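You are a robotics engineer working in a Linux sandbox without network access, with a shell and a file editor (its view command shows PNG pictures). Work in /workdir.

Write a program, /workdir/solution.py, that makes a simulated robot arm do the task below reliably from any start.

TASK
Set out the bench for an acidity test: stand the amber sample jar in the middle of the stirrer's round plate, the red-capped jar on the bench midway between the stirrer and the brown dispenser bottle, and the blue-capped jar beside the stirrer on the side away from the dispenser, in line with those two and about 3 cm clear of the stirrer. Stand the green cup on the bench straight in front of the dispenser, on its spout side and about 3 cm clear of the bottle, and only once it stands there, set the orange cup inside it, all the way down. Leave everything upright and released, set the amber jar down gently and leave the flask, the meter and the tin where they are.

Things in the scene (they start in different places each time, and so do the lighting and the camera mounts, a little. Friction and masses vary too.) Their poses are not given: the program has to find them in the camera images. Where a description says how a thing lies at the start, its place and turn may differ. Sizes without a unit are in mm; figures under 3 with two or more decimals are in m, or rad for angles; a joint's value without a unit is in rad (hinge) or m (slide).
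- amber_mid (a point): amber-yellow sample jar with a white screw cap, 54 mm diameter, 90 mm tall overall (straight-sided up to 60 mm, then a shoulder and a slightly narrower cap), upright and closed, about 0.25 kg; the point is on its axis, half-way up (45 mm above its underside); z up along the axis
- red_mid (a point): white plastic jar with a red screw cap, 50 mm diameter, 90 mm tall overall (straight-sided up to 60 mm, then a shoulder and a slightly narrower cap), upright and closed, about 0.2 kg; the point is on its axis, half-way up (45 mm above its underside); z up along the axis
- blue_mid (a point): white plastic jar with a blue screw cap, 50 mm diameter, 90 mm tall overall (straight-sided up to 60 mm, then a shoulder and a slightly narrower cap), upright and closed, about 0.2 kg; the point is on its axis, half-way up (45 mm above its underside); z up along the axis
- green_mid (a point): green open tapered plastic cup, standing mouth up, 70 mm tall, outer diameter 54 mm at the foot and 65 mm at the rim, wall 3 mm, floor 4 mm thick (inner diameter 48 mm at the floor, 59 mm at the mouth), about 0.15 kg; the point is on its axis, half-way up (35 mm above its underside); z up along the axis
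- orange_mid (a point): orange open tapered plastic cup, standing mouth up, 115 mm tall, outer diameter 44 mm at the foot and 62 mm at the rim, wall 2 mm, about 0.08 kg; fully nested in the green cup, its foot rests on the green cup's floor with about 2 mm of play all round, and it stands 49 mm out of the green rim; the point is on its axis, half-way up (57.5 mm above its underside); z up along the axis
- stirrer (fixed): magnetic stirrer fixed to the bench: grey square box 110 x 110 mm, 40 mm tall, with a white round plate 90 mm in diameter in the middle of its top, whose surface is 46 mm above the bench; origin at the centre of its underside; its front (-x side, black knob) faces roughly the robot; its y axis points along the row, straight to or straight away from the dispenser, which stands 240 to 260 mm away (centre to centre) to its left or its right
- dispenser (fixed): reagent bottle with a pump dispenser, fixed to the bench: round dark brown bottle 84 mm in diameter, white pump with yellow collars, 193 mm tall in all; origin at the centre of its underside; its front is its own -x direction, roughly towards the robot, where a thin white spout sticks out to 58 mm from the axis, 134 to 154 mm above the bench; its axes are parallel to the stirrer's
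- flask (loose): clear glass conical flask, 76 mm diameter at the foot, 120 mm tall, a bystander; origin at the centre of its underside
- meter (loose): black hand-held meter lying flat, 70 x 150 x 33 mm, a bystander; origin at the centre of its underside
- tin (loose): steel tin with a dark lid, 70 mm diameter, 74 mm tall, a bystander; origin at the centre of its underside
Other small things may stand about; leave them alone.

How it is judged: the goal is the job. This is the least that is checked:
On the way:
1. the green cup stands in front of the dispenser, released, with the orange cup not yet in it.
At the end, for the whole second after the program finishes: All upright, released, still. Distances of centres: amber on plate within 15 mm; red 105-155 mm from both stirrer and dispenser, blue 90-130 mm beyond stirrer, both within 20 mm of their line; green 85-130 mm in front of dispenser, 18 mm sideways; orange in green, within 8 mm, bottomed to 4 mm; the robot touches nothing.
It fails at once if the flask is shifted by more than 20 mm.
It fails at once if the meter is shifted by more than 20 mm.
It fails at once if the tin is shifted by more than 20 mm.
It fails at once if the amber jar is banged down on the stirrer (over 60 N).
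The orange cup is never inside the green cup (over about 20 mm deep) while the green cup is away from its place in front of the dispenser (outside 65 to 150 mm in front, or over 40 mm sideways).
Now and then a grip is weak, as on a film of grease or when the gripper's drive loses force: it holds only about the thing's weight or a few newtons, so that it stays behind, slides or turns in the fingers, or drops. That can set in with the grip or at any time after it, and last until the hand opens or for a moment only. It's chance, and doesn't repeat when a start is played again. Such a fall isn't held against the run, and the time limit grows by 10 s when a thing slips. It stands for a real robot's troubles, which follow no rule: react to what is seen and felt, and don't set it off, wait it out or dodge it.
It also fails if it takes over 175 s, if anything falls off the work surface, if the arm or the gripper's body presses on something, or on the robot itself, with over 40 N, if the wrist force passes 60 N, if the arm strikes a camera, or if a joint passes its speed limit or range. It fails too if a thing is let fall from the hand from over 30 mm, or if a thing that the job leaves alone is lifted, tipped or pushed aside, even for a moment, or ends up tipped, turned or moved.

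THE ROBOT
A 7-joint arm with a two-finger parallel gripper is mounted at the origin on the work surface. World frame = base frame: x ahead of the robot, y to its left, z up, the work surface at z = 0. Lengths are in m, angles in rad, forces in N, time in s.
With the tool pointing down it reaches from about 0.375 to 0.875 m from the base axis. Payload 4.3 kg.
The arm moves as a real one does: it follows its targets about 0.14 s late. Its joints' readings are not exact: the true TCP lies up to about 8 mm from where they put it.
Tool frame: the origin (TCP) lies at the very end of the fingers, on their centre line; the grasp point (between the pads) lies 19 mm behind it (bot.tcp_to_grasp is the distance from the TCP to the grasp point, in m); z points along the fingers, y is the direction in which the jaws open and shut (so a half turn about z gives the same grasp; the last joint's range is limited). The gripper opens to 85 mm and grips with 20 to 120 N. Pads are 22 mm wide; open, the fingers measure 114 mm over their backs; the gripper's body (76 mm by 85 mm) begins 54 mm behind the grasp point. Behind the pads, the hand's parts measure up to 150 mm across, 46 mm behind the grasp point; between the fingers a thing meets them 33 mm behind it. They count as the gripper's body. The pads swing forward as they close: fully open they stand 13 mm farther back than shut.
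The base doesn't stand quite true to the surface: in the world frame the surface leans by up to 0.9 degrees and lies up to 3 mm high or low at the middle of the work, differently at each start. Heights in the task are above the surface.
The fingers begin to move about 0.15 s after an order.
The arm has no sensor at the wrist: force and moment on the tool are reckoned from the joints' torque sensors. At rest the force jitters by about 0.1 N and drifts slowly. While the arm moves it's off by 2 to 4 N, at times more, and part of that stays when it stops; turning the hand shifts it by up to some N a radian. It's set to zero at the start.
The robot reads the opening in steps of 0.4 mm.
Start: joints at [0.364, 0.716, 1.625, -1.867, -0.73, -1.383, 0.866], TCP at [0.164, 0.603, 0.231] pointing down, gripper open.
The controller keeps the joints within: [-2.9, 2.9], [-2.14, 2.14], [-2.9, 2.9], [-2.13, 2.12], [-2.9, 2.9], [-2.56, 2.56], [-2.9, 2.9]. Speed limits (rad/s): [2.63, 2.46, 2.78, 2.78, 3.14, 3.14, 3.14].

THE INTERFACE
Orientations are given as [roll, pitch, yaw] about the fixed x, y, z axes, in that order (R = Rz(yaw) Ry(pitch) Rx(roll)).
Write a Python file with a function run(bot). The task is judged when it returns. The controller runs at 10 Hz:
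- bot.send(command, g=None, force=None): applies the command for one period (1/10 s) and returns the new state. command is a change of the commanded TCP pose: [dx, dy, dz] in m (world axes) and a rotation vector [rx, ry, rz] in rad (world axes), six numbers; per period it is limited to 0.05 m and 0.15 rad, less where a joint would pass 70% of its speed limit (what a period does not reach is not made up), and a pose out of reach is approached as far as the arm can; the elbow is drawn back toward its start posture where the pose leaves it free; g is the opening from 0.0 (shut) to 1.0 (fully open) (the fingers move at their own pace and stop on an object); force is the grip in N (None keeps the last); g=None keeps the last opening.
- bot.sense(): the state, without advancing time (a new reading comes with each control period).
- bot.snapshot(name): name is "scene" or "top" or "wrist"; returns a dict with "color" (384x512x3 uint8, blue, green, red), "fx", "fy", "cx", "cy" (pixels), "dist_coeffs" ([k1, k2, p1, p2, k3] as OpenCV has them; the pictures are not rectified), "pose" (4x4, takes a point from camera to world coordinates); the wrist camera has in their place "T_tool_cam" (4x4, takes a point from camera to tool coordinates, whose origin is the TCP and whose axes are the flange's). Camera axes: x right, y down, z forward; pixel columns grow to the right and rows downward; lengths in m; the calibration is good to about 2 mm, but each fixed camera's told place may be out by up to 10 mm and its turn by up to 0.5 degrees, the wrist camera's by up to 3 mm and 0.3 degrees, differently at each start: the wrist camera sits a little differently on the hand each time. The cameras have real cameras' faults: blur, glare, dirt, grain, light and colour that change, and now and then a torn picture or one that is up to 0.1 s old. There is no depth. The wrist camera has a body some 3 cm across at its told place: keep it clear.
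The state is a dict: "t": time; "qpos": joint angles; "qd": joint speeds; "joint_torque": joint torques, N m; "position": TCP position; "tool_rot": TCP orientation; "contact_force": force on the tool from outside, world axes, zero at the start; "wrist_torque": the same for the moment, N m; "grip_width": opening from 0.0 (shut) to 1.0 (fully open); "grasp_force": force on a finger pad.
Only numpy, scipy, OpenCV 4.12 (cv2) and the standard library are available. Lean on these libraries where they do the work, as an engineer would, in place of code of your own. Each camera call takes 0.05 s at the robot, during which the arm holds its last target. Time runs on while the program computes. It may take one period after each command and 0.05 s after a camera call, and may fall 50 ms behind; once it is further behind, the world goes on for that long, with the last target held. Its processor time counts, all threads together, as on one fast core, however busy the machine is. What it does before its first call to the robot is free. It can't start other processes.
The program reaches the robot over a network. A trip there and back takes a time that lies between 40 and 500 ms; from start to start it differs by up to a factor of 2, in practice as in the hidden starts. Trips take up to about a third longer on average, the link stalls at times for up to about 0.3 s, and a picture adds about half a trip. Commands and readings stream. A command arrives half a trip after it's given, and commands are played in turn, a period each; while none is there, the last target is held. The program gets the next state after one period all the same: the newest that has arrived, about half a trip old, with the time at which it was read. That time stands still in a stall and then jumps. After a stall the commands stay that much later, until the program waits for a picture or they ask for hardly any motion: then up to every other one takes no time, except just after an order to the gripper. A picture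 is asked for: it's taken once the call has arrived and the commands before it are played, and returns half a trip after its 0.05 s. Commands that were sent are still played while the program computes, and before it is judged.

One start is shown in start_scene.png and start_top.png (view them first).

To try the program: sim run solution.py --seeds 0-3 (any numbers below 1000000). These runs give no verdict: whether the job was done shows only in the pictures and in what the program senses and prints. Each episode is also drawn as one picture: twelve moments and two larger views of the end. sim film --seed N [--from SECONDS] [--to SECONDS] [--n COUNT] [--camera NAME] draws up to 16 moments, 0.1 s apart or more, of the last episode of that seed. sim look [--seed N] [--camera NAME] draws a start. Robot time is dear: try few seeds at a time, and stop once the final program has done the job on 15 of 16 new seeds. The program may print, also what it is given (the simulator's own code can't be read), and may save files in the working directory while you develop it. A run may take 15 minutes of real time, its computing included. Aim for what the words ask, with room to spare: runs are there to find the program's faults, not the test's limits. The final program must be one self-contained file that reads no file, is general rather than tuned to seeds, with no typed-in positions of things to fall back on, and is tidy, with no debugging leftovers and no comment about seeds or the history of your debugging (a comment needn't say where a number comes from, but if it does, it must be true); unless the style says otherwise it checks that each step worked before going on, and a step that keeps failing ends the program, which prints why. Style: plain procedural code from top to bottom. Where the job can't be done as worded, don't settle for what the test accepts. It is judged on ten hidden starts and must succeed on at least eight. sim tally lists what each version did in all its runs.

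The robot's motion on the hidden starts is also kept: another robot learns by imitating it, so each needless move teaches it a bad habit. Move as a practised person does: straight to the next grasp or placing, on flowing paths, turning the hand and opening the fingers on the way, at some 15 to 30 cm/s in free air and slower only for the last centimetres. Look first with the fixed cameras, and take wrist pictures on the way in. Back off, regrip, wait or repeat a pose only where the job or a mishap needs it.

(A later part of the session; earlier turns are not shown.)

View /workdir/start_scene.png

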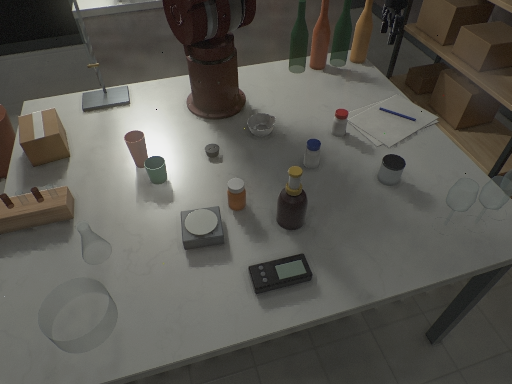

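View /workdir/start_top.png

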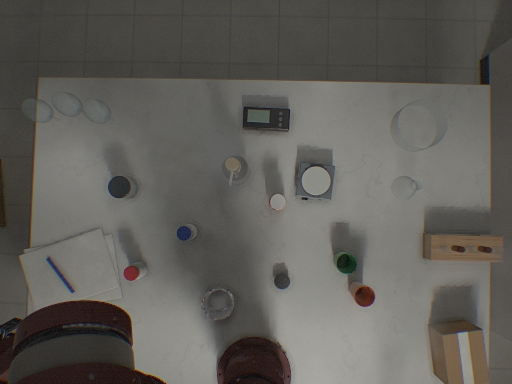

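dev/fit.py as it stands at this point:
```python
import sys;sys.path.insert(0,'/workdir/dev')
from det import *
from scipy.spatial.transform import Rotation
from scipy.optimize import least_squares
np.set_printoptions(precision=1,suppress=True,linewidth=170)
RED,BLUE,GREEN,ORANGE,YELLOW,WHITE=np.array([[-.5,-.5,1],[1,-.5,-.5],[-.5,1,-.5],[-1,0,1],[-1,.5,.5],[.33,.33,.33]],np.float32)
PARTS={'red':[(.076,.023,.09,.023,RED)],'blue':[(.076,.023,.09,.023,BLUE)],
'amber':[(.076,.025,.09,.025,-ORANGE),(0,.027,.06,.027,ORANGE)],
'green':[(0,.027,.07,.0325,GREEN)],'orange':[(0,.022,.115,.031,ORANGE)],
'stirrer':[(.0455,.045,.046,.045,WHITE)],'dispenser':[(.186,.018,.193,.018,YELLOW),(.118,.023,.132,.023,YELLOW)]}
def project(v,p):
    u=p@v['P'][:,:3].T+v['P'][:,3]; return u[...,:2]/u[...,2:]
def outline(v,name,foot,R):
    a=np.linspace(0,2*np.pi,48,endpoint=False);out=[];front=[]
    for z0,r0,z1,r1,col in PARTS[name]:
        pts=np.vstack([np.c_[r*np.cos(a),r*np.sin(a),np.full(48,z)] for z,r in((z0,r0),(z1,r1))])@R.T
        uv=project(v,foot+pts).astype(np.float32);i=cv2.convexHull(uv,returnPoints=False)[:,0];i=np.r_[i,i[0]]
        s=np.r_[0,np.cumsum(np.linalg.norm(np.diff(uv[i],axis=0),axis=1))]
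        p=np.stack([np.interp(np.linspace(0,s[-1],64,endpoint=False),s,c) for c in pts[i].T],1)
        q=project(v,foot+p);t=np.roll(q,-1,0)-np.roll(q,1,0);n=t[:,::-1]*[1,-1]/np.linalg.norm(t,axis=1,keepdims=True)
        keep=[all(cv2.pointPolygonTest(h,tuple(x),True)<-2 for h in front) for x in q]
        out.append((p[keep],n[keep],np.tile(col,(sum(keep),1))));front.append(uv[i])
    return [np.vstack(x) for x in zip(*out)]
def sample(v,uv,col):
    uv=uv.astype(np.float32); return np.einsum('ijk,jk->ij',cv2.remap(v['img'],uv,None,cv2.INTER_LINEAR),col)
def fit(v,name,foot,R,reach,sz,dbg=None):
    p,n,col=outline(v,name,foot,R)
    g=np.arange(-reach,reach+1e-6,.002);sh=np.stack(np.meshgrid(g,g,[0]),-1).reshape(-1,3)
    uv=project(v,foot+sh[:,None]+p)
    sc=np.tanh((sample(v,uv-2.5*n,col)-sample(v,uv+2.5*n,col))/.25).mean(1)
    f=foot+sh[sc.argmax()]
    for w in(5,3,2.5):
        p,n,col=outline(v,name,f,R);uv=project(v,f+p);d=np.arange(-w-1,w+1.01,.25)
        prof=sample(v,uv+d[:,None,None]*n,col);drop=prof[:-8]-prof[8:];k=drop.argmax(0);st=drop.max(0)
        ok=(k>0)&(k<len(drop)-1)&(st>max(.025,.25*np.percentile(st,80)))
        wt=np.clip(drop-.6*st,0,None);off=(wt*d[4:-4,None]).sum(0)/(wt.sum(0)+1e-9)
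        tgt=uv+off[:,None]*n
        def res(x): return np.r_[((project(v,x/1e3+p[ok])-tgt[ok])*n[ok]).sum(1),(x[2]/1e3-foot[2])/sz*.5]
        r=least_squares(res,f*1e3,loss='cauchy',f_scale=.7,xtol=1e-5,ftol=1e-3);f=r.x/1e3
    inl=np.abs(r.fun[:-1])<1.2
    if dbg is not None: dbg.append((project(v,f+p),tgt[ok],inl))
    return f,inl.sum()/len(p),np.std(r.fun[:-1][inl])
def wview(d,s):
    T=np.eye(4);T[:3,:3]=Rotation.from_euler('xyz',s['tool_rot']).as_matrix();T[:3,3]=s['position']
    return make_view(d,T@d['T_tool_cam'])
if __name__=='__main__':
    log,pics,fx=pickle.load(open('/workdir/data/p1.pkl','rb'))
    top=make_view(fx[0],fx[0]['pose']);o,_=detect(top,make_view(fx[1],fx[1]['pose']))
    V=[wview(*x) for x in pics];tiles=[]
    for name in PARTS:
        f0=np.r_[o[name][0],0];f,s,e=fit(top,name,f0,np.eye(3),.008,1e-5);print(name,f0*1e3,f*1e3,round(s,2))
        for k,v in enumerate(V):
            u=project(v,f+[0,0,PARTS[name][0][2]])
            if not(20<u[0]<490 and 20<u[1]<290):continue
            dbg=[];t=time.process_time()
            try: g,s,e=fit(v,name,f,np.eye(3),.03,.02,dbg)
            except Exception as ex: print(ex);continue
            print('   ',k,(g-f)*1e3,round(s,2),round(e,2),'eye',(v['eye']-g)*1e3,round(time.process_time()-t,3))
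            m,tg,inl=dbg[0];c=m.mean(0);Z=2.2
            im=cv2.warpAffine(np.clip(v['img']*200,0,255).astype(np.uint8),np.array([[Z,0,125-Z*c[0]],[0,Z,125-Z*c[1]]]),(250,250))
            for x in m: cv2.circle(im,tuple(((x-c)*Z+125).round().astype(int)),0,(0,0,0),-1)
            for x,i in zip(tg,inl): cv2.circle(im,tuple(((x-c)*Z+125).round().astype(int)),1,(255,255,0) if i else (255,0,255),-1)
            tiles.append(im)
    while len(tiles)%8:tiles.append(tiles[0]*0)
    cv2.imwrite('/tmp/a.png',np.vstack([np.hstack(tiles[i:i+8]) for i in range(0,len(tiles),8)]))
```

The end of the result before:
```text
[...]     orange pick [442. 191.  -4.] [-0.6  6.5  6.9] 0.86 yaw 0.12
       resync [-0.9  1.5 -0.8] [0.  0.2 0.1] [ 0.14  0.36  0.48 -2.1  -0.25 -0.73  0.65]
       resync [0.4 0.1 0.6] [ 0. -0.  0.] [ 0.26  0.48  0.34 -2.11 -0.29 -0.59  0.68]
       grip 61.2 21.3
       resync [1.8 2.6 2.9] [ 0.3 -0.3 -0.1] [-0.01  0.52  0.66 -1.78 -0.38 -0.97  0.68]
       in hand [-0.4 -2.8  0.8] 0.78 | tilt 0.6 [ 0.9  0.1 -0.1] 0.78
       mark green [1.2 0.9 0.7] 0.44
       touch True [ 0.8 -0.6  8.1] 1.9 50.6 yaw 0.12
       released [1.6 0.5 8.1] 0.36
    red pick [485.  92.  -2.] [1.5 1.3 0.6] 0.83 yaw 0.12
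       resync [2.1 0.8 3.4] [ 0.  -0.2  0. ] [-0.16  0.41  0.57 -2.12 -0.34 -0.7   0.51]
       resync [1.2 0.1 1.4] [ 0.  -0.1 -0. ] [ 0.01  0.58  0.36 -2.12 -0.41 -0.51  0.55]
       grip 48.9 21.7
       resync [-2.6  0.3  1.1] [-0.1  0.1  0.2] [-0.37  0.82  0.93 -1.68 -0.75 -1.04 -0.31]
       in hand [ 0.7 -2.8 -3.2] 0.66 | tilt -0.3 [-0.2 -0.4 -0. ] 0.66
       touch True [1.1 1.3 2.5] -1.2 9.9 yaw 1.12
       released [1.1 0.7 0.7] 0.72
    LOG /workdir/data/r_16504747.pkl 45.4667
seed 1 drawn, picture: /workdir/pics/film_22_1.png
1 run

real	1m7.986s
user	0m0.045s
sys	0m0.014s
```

View /workdir/pics/film_22_1.png

```bash
cd /workdir; cat > dev/show.py <<'E'
import sys,pickle,cv2,numpy as np
L=pickle.load(open(sys.argv[1],'rb'))
t0,t1=(float(sys.argv[2]),float(sys.argv[3])) if len(sys.argv)>2 else (0,1e9)
I=[]
for e in L:
    if e[0]=='shot' and t0<=e[3]['t']<=t1 and (e[1]=='wrist' or e[3]['t']>2):
        im=e[2]['color'].copy();cv2.putText(im,'%.1f'%e[3]['t'],(5,20),0,.7,(255,0,255),2);I.append(im)
n=4 if len(I)<=16 else 5
if n==5: I=[cv2.resize(i,None,fx=.8,fy=.8,interpolation=cv2.INTER_AREA) for i in I]
while len(I)%n:I.append(I[0]*0)
cv2.imwrite('/tmp/a.png',np.vstack([np.hstack(I[i:i+n]) for i in range(0,len(I),n)]))
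E
cat > dev/tr.py <<'E'
import sys,pickle,numpy as np
np.set_printoptions(precision=1,suppress=True,linewidth=170)
L=pickle.load(open(sys.argv[1],'rb'));t0,t1=map(float,sys.argv[2:4])
p=L[0][3]['position'].copy()
for e in L:
    s=e[3]
    if e[0]=='send': p=p+e[1][:3]
    if t0<=s['t']<=t1: print('%.2f'%s['t'],e[1] if e[0]=='shot' else 'g=%s'%e[2],p*1e3,s['position']*1e3,s['contact_force'],'%.1f %.1f'%(s['grip_width']*85,s['grasp_force']))
E
python3 dev/show.py data/r_16504747.pkl; python3 dev/tr.py data/r_16504747.pkl 0 21
```

View /tmp/a.png

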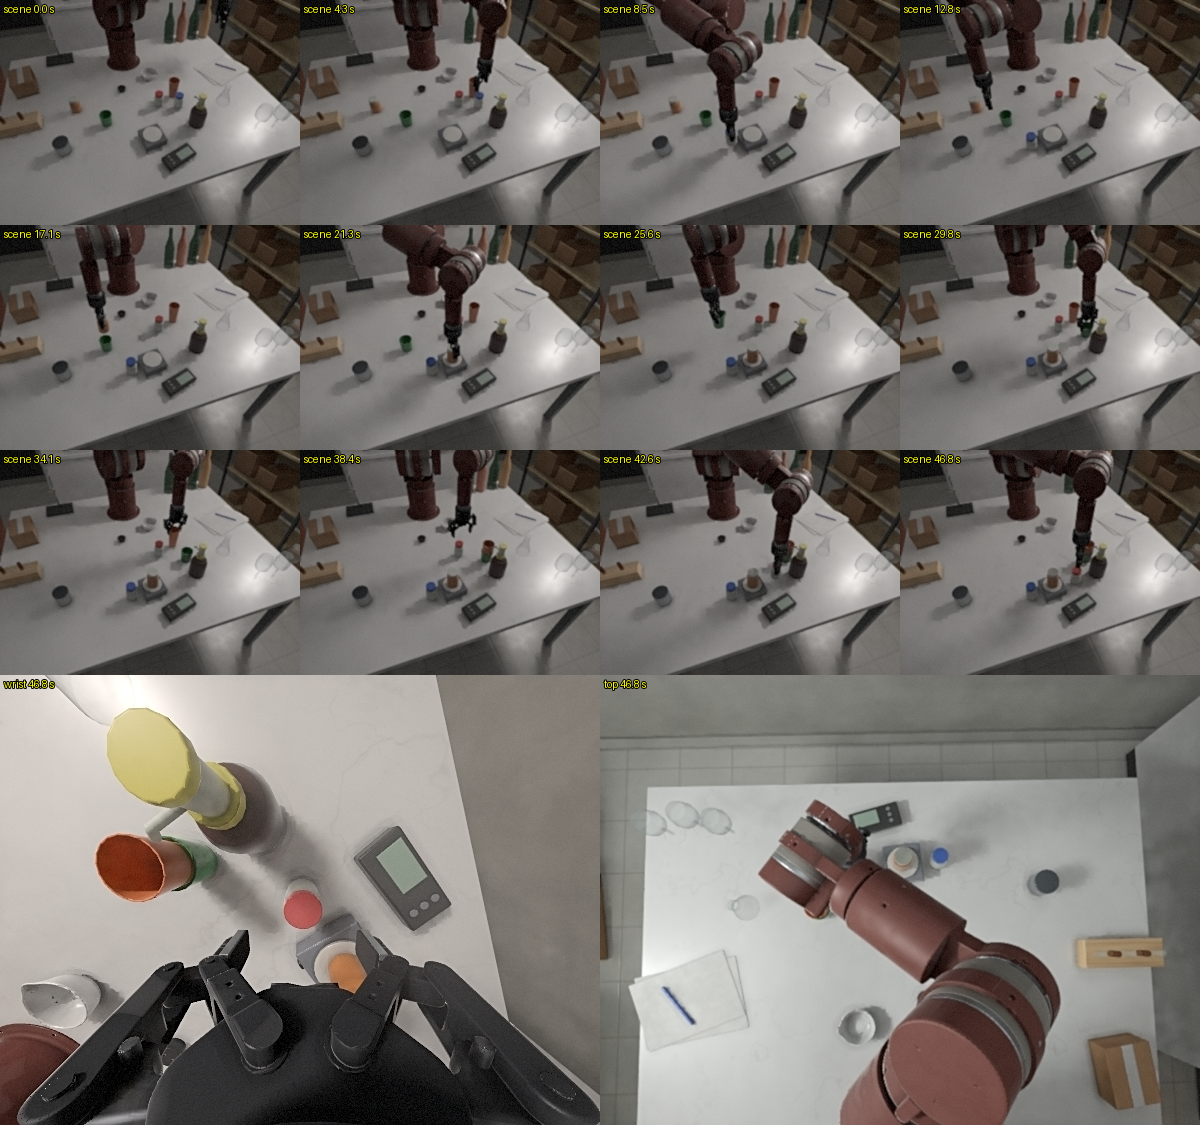

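```text
0.12 top [164.1 602.8 230.9] [164.1 602.8 230.9] [ 0.1  0.  -0. ] 85.1 0.0
0.25 scene [164.1 602.8 230.9] [164.1 602.8 230.9] [-0.   0.  -0.1] 85.1 0.0
1.14 g=None [166.  601.7 230.5] [164.2 602.9 231.2] [-0.1  0.2 -0.1] 85.1 0.0
1.24 g=None [173.6 597.1 228.8] [164.2 602.9 231.2] [-0.   0.2 -0. ] 85.1 0.0
1.34 g=None [188.7 587.9 225.5] [166.4 602.2 231.3] [-0.8  0.3  0.7] 85.1 0.0
1.44 g=None [209.3 575.1 220.9] [174.3 598.8 230. ] [-1.4  0.8  0.8] 85.1 0.0
1.54 g=None [231.7 560.8 215.9] [189.3 589.3 226.4] [-0.1  1.2  1. ] 85.1 0.0
1.64 g=None [253.8 546.2 210.9] [207.4 577.  222.1] [0.2 1.1 0.5] 85.1 0.0
1.74 g=None [275.6 531.  205.8] [224.1 566.8 218.7] [-0.8  0.9  0.5] 85.1 0.0
1.84 g=None [296.8 515.2 200.7] [244.  554.5 214.6] [-2.   1.  -0.4] 85.1 0.0
1.94 g=None [317.5 498.6 195.6] [265.3 539.4 209.8] [-0.1  0.8  1. ] 85.1 0.0
2.04 g=None [337.4 481.3 190.4] [285.7 523.9 205. ] [-0.8  1.6  0.8] 85.1 0.0
2.13 g=None [356.7 463.1 185.2] [304.3 508.9 200.3] [-1.2  0.4 -0.5] 85.1 0.0
2.24 g=None [375.1 444.1 180. ] [326.1 490.3 194.5] [-0.5  0.9 -0.2] 85.1 0.0
2.34 g=None [392.5 424.2 174.8] [346.  472.6 189.3] [-1.1  1.6 -0.6] 85.1 0.0
2.44 g=None [409.  403.4 169.6] [364.7 454.1 184.1] [-1.2  2.3 -0.2] 85.1 0.0
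2.54 g=None [424.4 382.  164.5] [382.6 434.8 178.8] [-1.9  1.4 -0.5] 85.1 0.0
2.64 g=None [439.  359.9 159.3] [399.6 414.5 173.6] [-1.4  1.5 -0.2] 85.1 0.0
2.74 g=None [452.7 337.2 154.2] [415.5 393.6 168.3] [-1.9  1.2 -1.1] 85.1 0.0
2.84 g=None [465.7 314.1 149.1] [430.7 372.1 163. ] [-2.   1.3 -0.3] 85.1 0.0
2.94 g=None [477.9 290.6 144. ] [446.3 350.3 157.9] [-2.7  1.3 -0.2] 85.1 0.0
3.04 g=None [489.7 266.8 139. ] [459.6 327.5 152.3] [-1.4  1.5  0.5] 85.1 0.0
3.14 g=None [500.5 243.9 134.2] [472.6 303.  147.4] [-1.5  2.2 -0.1] 85.1 0.0
3.23 g=None [509.5 224.3 130.2] [484.5 280.  143.6] [-1.3  0.6 -0. ] 85.1 0.0
3.34 g=None [515.8 210.5 127.3] [496.6 254.4 138.9] [-2.9  0.7 -0.1] 85.1 0.0
3.44 g=None [519.1 203.  125.8] [505.8 233.3 134.2] [-2.7  0.6  0.4] 85.1 0.0
3.53 g=None [520.5 200.  125.1] [512.2 217.7 131.1] [-0.6  1.4 -0.9] 85.1 0.0
3.64 g=None [520.8 199.3 125. ] [516.2 206.1 127.9] [-0.7  0.7 -1. ] 85.1 0.0
3.74 g=None [520.8 199.3 125. ] [517.6 201.6 125.7] [-1.3  1.4 -1.4] 85.1 0.0
3.94 wrist [520.8 199.3 125. ] [518.7 199.7 124.5] [-1.7  2.2 -1.3] 85.1 0.0
4.03 g=None [521.2 198.9 123.9] [518.9 199.4 124.5] [-2.1  2.2 -1.5] 85.1 0.0
4.14 g=None [523.  197.4 119.6] [519.9 199.3 124.8] [-2.1  2.3 -1.7] 85.1 0.0
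4.24 g=None [525.9 195.  110.6] [521.7 198.6 124.4] [-2.3  2.1 -1.4] 85.1 0.0
4.34 g=None [528.6 192.7  97.8] [524.4 196.5 120.8] [-3.1  2.1 -0.9] 85.1 0.0
4.43 g=None [530.  191.5  83.3] [527.2 194.2 112.8] [-3.   1.  -1.1] 85.1 0.0
4.54 g=None [530.4 191.2  69.3] [529.4 191.9  98.3] [-2.5  0.2 -1.1] 85.1 0.0
4.64 g=None [530.4 191.2  57.9] [530.2 190.4  83.1] [-2.6 -0.4  0.3] 85.1 0.0
4.74 g=None [530.4 191.2  50.5] [530.4 189.7  68.8] [-2.3  0.6 -0.3] 85.1 0.0
4.84 g=None [530.4 191.2  47.1] [530.1 189.4  57.2] [-1.7  0.5  0.9] 85.1 0.0
4.94 g=None [530.4 191.2  45.9] [529.8 190.1  49.7] [-1.8 -0.4  0.8] 85.1 0.0
5.04 g=None [530.4 191.2  45.7] [530.  191.7  46.9] [-2.  -0.4  1. ] 85.1 0.0
5.14 g=0 [530.4 191.2  45.7] [530.9 192.6  46.8] [-1.9 -0.3  1.4] 85.1 0.0
5.24 g=None [530.4 191.2  45.7] [531.2 192.5  46.7] [-2.1 -0.   1.4] 85.1 0.0
5.34 g=None [530.4 191.2  45.7] [531.3 191.8  46.5] [-2.1  0.1  1.4] 77.2 0.0
5.43 g=None [530.4 191.2  45.7] [531.4 191.4  46.4] [-2.1 -0.   1.6] 64.9 0.0
5.54 g=None [530.4 191.2  45.7] [531.4 191.3  46.4] [-1.9 -0.6 23.2] 48.9 17.6
5.64 g=None [530.4 191.2  45.7] [531.5 191.5  46.5] [-3.6 -3.9 26. ] 48.5 22.1
5.74 g=None [530.4 191.2  47.2] [531.5 191.5  46.5] [-3.2 -4.1 25.5] 48.5 22.1
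5.84 g=None [530.4 191.2  53.2] [531.5 191.5  46.4] [-3.2 -4.2 25.5] 48.5 22.1
5.94 g=None [530.4 191.2  65.2] [531.7 191.5  46.9] [-2.5 -0.3 -1. ] 48.5 26.2
6.04 g=None [530.5 191.   82.2] [530.2 192.5  50.5] [-1.8  0.1 -2. ] 48.5 26.2
6.14 g=None [531.4 189.3 102. ] [526.3 192.2  60.9] [-3.2  0.1 -3.3] 48.5 26.2
6.24 g=None [534.4 183.8 123.1] [526.5 192.5  77.8] [-3.5  0.7 -2.4] 48.5 26.2
6.34 g=None [540.4 173.  143.8] [528.9 190.9  98. ] [-3.9  0.9 -3.3] 48.5 26.2
6.44 g=None [549.2 157.  161.8] [532.3 185.9 119.5] [-3.1  1.7 -2.4] 48.5 26.2
6.54 g=None [559.9 137.5 176.1] [538.1 176.5 140.5] [-1.4  1.6 -2.7] 48.5 26.2
6.63 g=None [571.7 116.1 186.8] [546.  163.2 158. ] [-0.7  1.5 -1.8] 48.5 26.2
6.74 g=None [584.1  93.6 194.2] [557.7 142.8 174.8] [-1.7  0.8 -1.6] 48.5 26.2
6.83 g=None [596.8  70.5 198.4] [568.6 123.1 185.5] [-1.4  2.2 -1.9] 48.5 26.2
6.94 g=None [609.7  47.  199.6] [581.3  98.8 195.1] [ 0.2  1.5 -1.4] 48.5 26.2
7.04 g=None [622.6  23.6 197.8] [593.   76.5 200.1] [ 0.1  0.6 -2.2] 48.5 26.2
7.13 g=None [635.3   0.5 193.1] [605.1  55.  201.7] [-1.4  0.1 -1. ] 48.5 26.2
7.24 g=None [647.7 -22.1 185.7] [619.1  29.8 200.3] [-1.2  0.5 -1.9] 48.5 26.2
7.34 g=None [659.7 -43.9 175.6] [631.8   6.8 195.9] [-0.7  0.9 -0.8] 48.5 26.2
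7.44 g=None [671.1 -64.5 162.9] [644.3 -15.7 188.9] [-1.7  1.1 -2.2] 48.5 26.2
7.54 g=None [681.6 -83.7 147.7] [656.5 -37.4 179.1] [-0.9  1.7 -1.5] 48.5 26.2
7.64 g=None [ 690.7 -100.3  130.9] [668.1 -58.  166.9] [ 1.4  0.4 -1.4] 48.5 26.2
7.74 g=None [ 697.5 -112.5  115.1] [679.5 -75.8 152.8] [ 1.6  0.7 -0.4] 48.5 26.2
7.83 g=None [ 701.5 -119.9  102.3] [689.  -89.7 138.5] [ 1.1  1.2 -1.1] 48.5 26.2
7.94 g=None [ 703.6 -123.7   92.2] [ 696.7 -103.7  120.7] [ 1.8 -0.  -1.5] 48.5 26.2
8.04 g=None [ 704.6 -125.5   84.2] [ 700.7 -112.7  106.5] [ 1.9  0.2 -0.9] 48.5 26.2
8.14 g=None [ 705.1 -126.5   78.7] [ 702.3 -119.3   95.6] [ 2.   1.7 -0.6] 48.5 26.2
8.24 g=None [ 705.3 -126.8   76.2] [ 702.7 -123.9   87.4] [ 1.2  1.9 -1.1] 48.5 26.2
8.34 g=None [ 705.3 -126.8   75.7] [ 704.  -125.4   81.6] [ 1.5  1.  -1. ] 48.5 26.2
8.44 g=None [ 705.3 -126.8   75.7] [ 704.7 -125.8   78.3] [ 0.8  1.4 -1.1] 48.5 26.2
8.62 wrist [ 705.3 -126.8   75.7] [ 704.8 -127.2   76.4] [ 0.5  1.6 -0.8] 48.5 26.2
8.72 g=None [ 705.6 -127.    75.1] [ 704.8 -128.    76.1] [ 0.5  1.5 -0.8] 48.5 26.2
8.82 g=None [ 706.5 -127.3   72.7] [ 704.9 -128.1   75.8] [ 0.4  1.5 -0.6] 48.5 26.2
8.92 g=None [ 707.7 -127.9   68.3] [ 705.8 -127.6   75.4] [-0.1  1.5 -0.4] 48.5 26.2
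9.02 g=None [ 708.5 -128.2   63.6] [ 707.2 -127.9   73.5] [ 0.2  1.2 -0.9] 48.5 26.2
9.11 g=None [ 708.8 -128.4   60.4] [ 708.3 -128.6   70.2] [ 0.4  0.7 -0.8] 48.5 26.2
9.22 g=None [ 708.8 -128.4   58.7] [ 708.7 -129.2   65.3] [ 0.9  0.9 -0.2] 48.5 26.2
9.32 g=None [ 708.8 -128.4   57.5] [ 708.4 -129.6   61. ] [ 0.5  1.7 -0.9] 48.5 26.2
9.41 g=None [ 708.8 -128.4   56.3] [ 708.6 -129.5   58.8] [ 0.4  1.5 -1.1] 48.5 26.2
9.52 g=None [ 708.8 -128.4   55.1] [ 709.3 -129.2   58.3] [ 0.6  1.4 -0.8] 48.5 26.2
9.62 g=None [ 708.8 -128.4   53.9] [ 709.9 -129.2   57.9] [ 0.5  1.6 -0.6] 48.5 26.2
9.72 g=None [ 708.8 -128.4   52.7] [ 710.2 -129.2   56.8] [ 0.6  1.6 -0.5] 48.5 26.2
9.82 g=None [ 708.8 -128.4   51.5] [ 710.4 -129.1   55.4] [ 0.1  1.5 -0.3] 48.5 26.2
9.92 g=None [ 708.8 -128.4   50.3] [ 710.2 -128.9   53.8] [-0.   1.4 -0.7] 48.5 26.2
10.01 g=None [ 708.8 -128.4   49.1] [ 709.6 -128.4   52.4] [ 0.1  1.1 -1. ] 48.5 26.2
10.12 g=None [ 708.8 -128.4   47.9] [ 709.1 -128.    50.9] [ 0.3  1.1 -0.9] 48.5 26.2
10.22 g=None [ 708.8 -128.4   46.7] [ 709.1 -127.8   49.8] [ 0.9  0.8 -0.9] 48.5 26.2
10.32 g=None [ 708.8 -128.4   45.6] [ 709.3 -127.8   48.7] [ 0.7  0.9 -0.8] 48.5 26.2
10.42 g=None [ 708.8 -128.4   44.9] [ 709.2 -127.6   47.5] [ 0.8  0.9 -0.8] 48.5 26.2
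10.50 g=None [ 708.8 -128.4   44.5] [ 709.1 -127.6   46.5] [ 1.1  1.3 -0.4] 48.5 26.2
10.62 g=None [ 708.8 -128.4   44.4] [ 708.8 -127.8   45.3] [ 1.2  1.3 -0.9] 48.5 26.2
10.72 g=1 [ 708.8 -128.4   45.3] [ 708.8 -127.8   44.8] [0.4 1.7 4.2] 48.5 26.6
10.82 g=None [ 708.8 -128.4   45.3] [ 708.9 -127.9   44.7] [ 0.   2.5 10.1] 48.5 27.1
10.92 g=None [ 708.8 -128.4   45.3] [ 708.9 -127.9   44.7] [1.3 1.3 1.1] 56.5 0.0
11.02 g=None [ 708.8 -128.4   45.3] [ 708.9 -127.9   44.7] [1.4 1.2 1.1] 71.0 0.0
11.19 wrist [ 708.8 -128.4   45.3] [ 709.6 -127.    45.3] [1.3 0.9 1. ] 85.1 0.0
11.29 g=None [ 708.8 -128.4   46.8] [ 710.2 -126.3   45.8] [1.3 0.5 0.6] 85.1 0.0
11.38 g=None [ 708.8 -128.4   52.8] [ 709.5 -126.6   45.7] [1.5 0.7 0.4] 85.1 0.0
11.49 g=None [ 708.8 -128.4   64.9] [ 708.8 -127.8   46.3] [1.7 0.6 0.1] 85.1 0.0
11.58 g=None [ 707.  -129.6   80.9] [ 707.8 -128.    49.5] [ 2.3  0.7 -0.9] 85.1 0.0
11.69 g=None [ 700.1 -134.4   96.4] [ 705.3 -126.4   60.7] [ 1.2  0.3 -1.8] 85.1 0.0
11.79 g=None [ 686.2 -144.1  108.3] [ 704.5 -127.5   78.4] [ 0.7  1.4 -1.8] 85.1 0.0
11.89 g=None [ 666.8 -157.6  116.4] [ 703.2 -133.8   98.3] [ 2.8  0.9 -0.5] 85.1 0.0
11.99 g=None [ 645.2 -172.5  122. ] [ 690.7 -144.9  112.5] [ 2.6  1.1 -0.2] 85.1 0.0
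12.08 g=None [ 623.3 -187.7  126.3] [ 672.1 -157.4  120. ] [1.8 0.7 0.6] 85.1 0.0
12.19 g=None [ 601.4 -203.   129.9] [ 649.3 -173.   125.5] [ 2.1  1.9 -0.4] 85.1 0.0
12.29 g=None [ 579.3 -218.3  132.9] [ 626.9 -188.7  129.7] [1.2 1.7 1.3] 85.1 0.0
12.39 g=None [ 557.2 -233.6  135.3] [ 604.7 -204.3  133.3] [ 1.3  0.9 -0. ] 85.1 0.0
12.49 g=None [ 535.1 -249.   137. ] [ 582.6 -219.7  136.4] [1.2 2.  1.1] 85.1 0.0
12.59 g=None [ 513.  -264.4  138.2] [ 560.4 -235.   138.7] [1.3 2.8 1.2] 85.1 0.0
12.69 g=None [ 490.8 -279.8  138.7] [ 538.2 -250.2  140.3] [0.9 2.6 0.9] 85.1 0.0
12.79 g=None [ 468.6 -295.2  138.6] [ 516.6 -264.1  141. ] [-0.1  1.2 -0. ] 85.1 0.0
12.89 g=None [ 446.5 -310.6  137.6] [ 497.  -274.1  139.9] [ 2.5  2.2 -0.1] 85.1 0.0
12.99 g=None [ 425.3 -325.3  135.6] [ 474.2 -291.6  139. ] [ 2.7  1.  -0.7] 85.1 0.0
13.09 g=None [ 407.4 -337.7  132.6] [ 444.5 -315.6  141.7] [ 1.   1.4 -0.2] 85.1 0.0
13.18 g=None [ 395.3 -346.1  129.1] [ 424.4 -330.7  143.5] [0.1 0.5 0.4] 85.1 0.0
13.29 g=None [ 389.3 -350.3  126.4] [ 407.9 -340.9  140.3] [1.7 1.9 0.8] 85.1 0.0
13.39 g=None [ 387.4 -351.6  124.9] [ 395.4 -348.3  135.3] [1.6 1.4 0.9] 85.1 0.0
13.49 g=None [ 387.1 -351.8  124.5] [ 387.8 -353.6  132.4] [1.4 1.8 1.3] 85.1 0.0
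13.59 g=None [ 387.1 -351.8  124.5] [ 386.4 -355.   130.3] [1.9 1.5 1. ] 85.1 0.0
13.76 wrist [ 387.1 -351.8  124.5] [ 388.4 -352.1  126.7] [1.7 2.1 0.5] 85.1 0.0
13.86 g=None [ 387.  -352.   123.3] [ 388.4 -351.4  125.6] [1.9 2.2 0.1] 85.1 0.0
13.96 g=None [ 387.  -352.6  118.3] [ 388.  -351.7  125.1] [2.  1.9 0.2] 85.1 0.0
14.06 g=None [ 386.8 -353.7  108.4] [ 388.  -351.7  123.9] [1.8 2.3 0.7] 85.1 0.0
14.15 g=None [ 386.7 -354.9   94.7] [ 388.3 -351.9  119.9] [1.8 2.4 1. ] 85.1 0.0
14.26 g=None [ 386.6 -355.5   79.8] [ 388.  -354.2  109.9] [1.9 2.2 1.2] 85.1 0.0
14.36 g=None [ 386.5 -355.7   65.3] [ 387.  -355.2   96.2] [0.5 1.6 0.4] 85.1 0.0
14.45 g=None [ 386.5 -355.7   52.6] [ 386.3 -355.3   82. ] [ 0.1  1.8 -0.4] 85.1 0.0
14.55 g=None [ 386.5 -355.7   43.3] [ 385.7 -355.    66.9] [ 0.6  1.9 -0.4] 85.1 0.0
14.66 g=None [ 386.5 -355.7   38. ] [ 385.3 -354.4   52.6] [ 0.8  2.2 -0.4] 85.1 0.0
14.76 g=None [ 386.5 -355.7   36. ] [ 385.2 -354.    42.9] [ 1.2  1.9 -0.1] 85.1 0.0
14.86 g=None [ 386.5 -355.7   35.6] [ 385.9 -354.    37.7] [ 1.1  2.2 -0.1] 85.1 0.0
14.96 g=None [ 386.5 -355.7   35.6] [ 386.7 -354.6   36.4] [0.7 2.4 0.2] 85.1 0.0
15.06 g=0 [ 386.5 -355.7   35.6] [ 387.1 -355.2   36.4] [0.7 2.2 0.1] 85.1 0.0
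15.16 g=None [ 386.5 -355.7   35.6] [ 387.  -355.5   36.5] [0.6 2.  0.3] 85.1 0.0
15.26 g=None [ 386.5 -355.7   35.6] [ 386.6 -355.8   36.4] [ 0.8  2.1 -0.1] 76.1 0.0
15.35 g=None [ 386.5 -355.7   35.6] [ 386.5 -356.    36.4] [0.8 2.1 0. ] 63.8 0.0
15.45 g=None [ 386.5 -355.7   35.6] [ 386.4 -356.1   36.4] [-2.8  3.1 24.3] 52.9 23.1
15.53 g=None [ 386.5 -355.7   35.6] [ 386.5 -356.1   36.5] [-3.5  3.3 24.3] 52.9 23.1
15.66 g=None [ 386.5 -355.7   37.1] [ 386.5 -356.1   36.5] [-3.   2.9 24.6] 52.9 23.1
15.75 g=None [ 386.5 -355.7   43.1] [ 386.5 -356.1   36.5] [-3.1  2.9 24.6] 52.9 23.1
15.86 g=None [ 386.5 -355.7   55.1] [ 386.6 -356.2   36.7] [ 0.2  1.9 -2.6] 52.5 26.7
15.96 g=None [ 387.1 -355.1   71.7] [ 386.6 -355.3   39.8] [ 0.7  1.4 -3.7] 52.5 26.8
16.05 g=None [ 390.3 -351.7   89.7] [ 384.5 -352.3   48.4] [-0.4  1.2 -3.3] 52.5 26.8
16.16 g=None [ 398.2 -343.2  106.1] [ 384.4 -349.9   65.6] [ 0.3  0.5 -3.4] 52.5 26.8
16.26 g=None [ 411.3 -329.2  119.5] [ 386.9 -348.2   84.4] [-0.6  0.9 -2.5] 52.5 26.8
16.36 g=None [ 427.7 -311.6  129.4] [ 393.3 -343.2  102.3] [-0.5 -0.  -2.5] 52.5 26.9
16.46 g=None [ 445.3 -292.7  136.9] [ 403.7 -333.7  117.1] [-0.2 -0.1 -2.1] 52.5 26.9
16.54 g=None [ 463.3 -273.5  143. ] [ 416.8 -320.8  126.4] [-0.4  1.1 -1.6] 52.5 26.9
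16.65 g=None [ 481.3 -254.1  147.9] [ 437.2 -299.9  135.2] [-0.1  1.6 -1.8] 52.5 26.9
16.76 g=None [ 499.5 -234.5  151.8] [ 456.9 -277.9  141.6] [ 0.4  0.7 -2.2] 52.5 26.9
16.86 g=None [ 517.8 -214.9  154.8] [ 474.8 -258.5  147.3] [ 0.5  2.  -2.3] 52.5 26.8
16.96 g=None [ 536.2 -195.3  157. ] [ 493.2 -239.1  152.8] [-0.1  0.9 -2.3] 52.5 26.8
17.06 g=None [ 554.5 -175.5  158.3] [ 511.3 -218.5  156.3] [ 0.4  0.7 -1.8] 52.5 26.8
17.14 g=None [ 572.9 -155.8  158.6] [ 526.4 -201.9  158.1] [-0.2  1.8 -1.7] 52.5 26.8
17.26 g=None [ 591.3 -136.1  158.1] [ 547.7 -179.3  159.8] [ 0.1  1.3 -1.9] 52.5 26.8
17.36 g=None [ 609.7 -116.4  156.6] [ 566.  -159.4  160.3] [ 1.5  1.  -3.5] 52.5 26.8
17.46 g=None [628.  -96.7 154. ] [ 584.4 -139.6  160.1] [ 1.1  1.3 -1.7] 52.5 26.8
17.52 g=None [646.2 -77.3 150.1] [ 595.1 -128.1  159.5] [ 1.   0.3 -2.4] 52.5 26.8
17.66 g=None [663.4 -58.8 144.7] [ 621.1 -100.3  156.6] [-0.1  1.2 -2.6] 52.5 26.8
17.76 g=None [677.8 -43.3 138.1] [639.2 -80.8 153.1] [ 0.4  2.5 -2.4] 52.5 26.8
17.86 g=None [687.8 -32.6 131.3] [656.7 -62.  148. ] [ 1.5  2.6 -0.9] 52.5 26.8
17.96 g=None [693.1 -26.9 125.7] [672.1 -45.4 141.5] [ 0.5  2.  -2.2] 52.5 26.8
18.06 g=None [695.1 -24.7 122.2] [683.4 -32.7 134.3] [ 0.9  1.9 -2.4] 52.5 26.8
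18.15 g=None [695.7 -24.1 120.7] [689.8 -26.4 128.2] [ 1.3  1.  -1.8] 52.5 26.8
18.26 g=None [695.7 -24.1 120.4] [693.2 -22.7 123.2] [ 1.1  0.  -2.1] 52.5 26.8
18.36 g=None [695.7 -24.1 120.4] [695.7 -21.2 122.3] [ 0.5  0.2 -1.6] 52.5 26.8
18.53 wrist [695.7 -24.1 120.4] [698.7 -24.  124.1] [ 0.3  0.4 -1.5] 52.5 26.8
18.63 g=None [696.  -24.1 119.6] [697.3 -24.4 122.9] [ 0.7  0.6 -1.7] 52.5 26.8
18.73 g=None [696.8 -24.1 116.4] [695.9 -25.1 121.3] [ 0.9  0.1 -1.9] 52.5 26.8
18.83 g=None [698.1 -24.1 109.9] [696.2 -25.5 120.3] [ 0.9 -0.1 -1.5] 52.5 26.8
18.93 g=None [699.5 -24.1 101.5] [697.6 -23.8 117.9] [ 0.9 -0.6 -0.8] 52.5 26.8
19.03 g=None [700.2 -24.1  94.2] [698.8 -23.  111.9] [ 0.9 -0.6 -1.2] 52.5 26.8
19.13 g=None [700.4 -24.1  89.6] [698.8 -24.3 103. ] [ 1.1 -0.6 -1.4] 52.5 26.8
19.23 g=None [700.4 -24.1  87.3] [698.2 -25.3  94.1] [ 1.3 -0.5 -1.6] 52.5 26.8
19.33 g=None [700.4 -24.1  85.9] [698.  -24.9  88.6] [ 1.8 -0.1 -2.1] 52.5 26.8
19.43 g=None [700.4 -24.1  84.7] [699.  -24.   86.8] [ 1.8 -0.1 -2.2] 52.5 26.8
19.53 g=None [700.4 -24.1  83.5] [700.8 -23.2  86.8] [ 1.6 -0.6 -2.3] 52.5 26.8
19.63 g=None [700.4 -24.1  82.3] [702.3 -22.8  86.4] [ 1.5 -0.1 -2.1] 52.5 26.8
19.73 g=None [700.4 -24.1  81.1] [701.8 -23.4  85. ] [ 1.  -0.3 -2.1] 52.5 26.8
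19.83 g=None [700.4 -24.1  79.9] [701.  -23.8  83.2] [ 1.2 -0.6 -2.3] 52.5 26.8
19.93 g=None [700.4 -24.1  78.7] [700.7 -23.6  81.6] [ 1.3 -0.6 -2.3] 52.5 26.8
20.02 g=None [700.4 -24.1  77.5] [700.6 -23.6  80.4] [ 1.3 -0.6 -2.3] 52.5 26.8
20.13 g=None [700.4 -24.1  76.3] [700.6 -23.7  79.2] [ 1.2 -0.4 -2.4] 52.5 26.8
20.23 g=None [700.4 -24.1  75.1] [700.7 -23.9  78.5] [-8.   1.6 41.7] 52.5 30.7
20.33 g=1 [700.4 -24.1  78.5] [701.3 -23.8  78.5] [-7.4 -1.6 39.7] 52.5 30.6
20.43 g=None [700.4 -24.1  78.5] [701.7 -23.8  78.4] [-8.1 -1.  40.8] 52.5 30.8
20.53 g=None [700.4 -24.1  78.5] [701.2 -23.6  78.7] [ 1.1 -0.3 -0.6] 60.9 0.0
20.63 g=None [700.4 -24.1  78.5] [700.6 -23.8  78.9] [ 1.3 -0.8 -0.4] 74.6 0.0
20.81 wrist [700.4 -24.1  78.5] [700.5 -23.9  78.8] [ 1.3 -1.  -0.1] 85.1 0.0
20.91 g=None [700.4 -24.1  80. ] [700.4 -23.5  78.6] [ 1.2 -0.9 -0.5] 85.1 0.0
```

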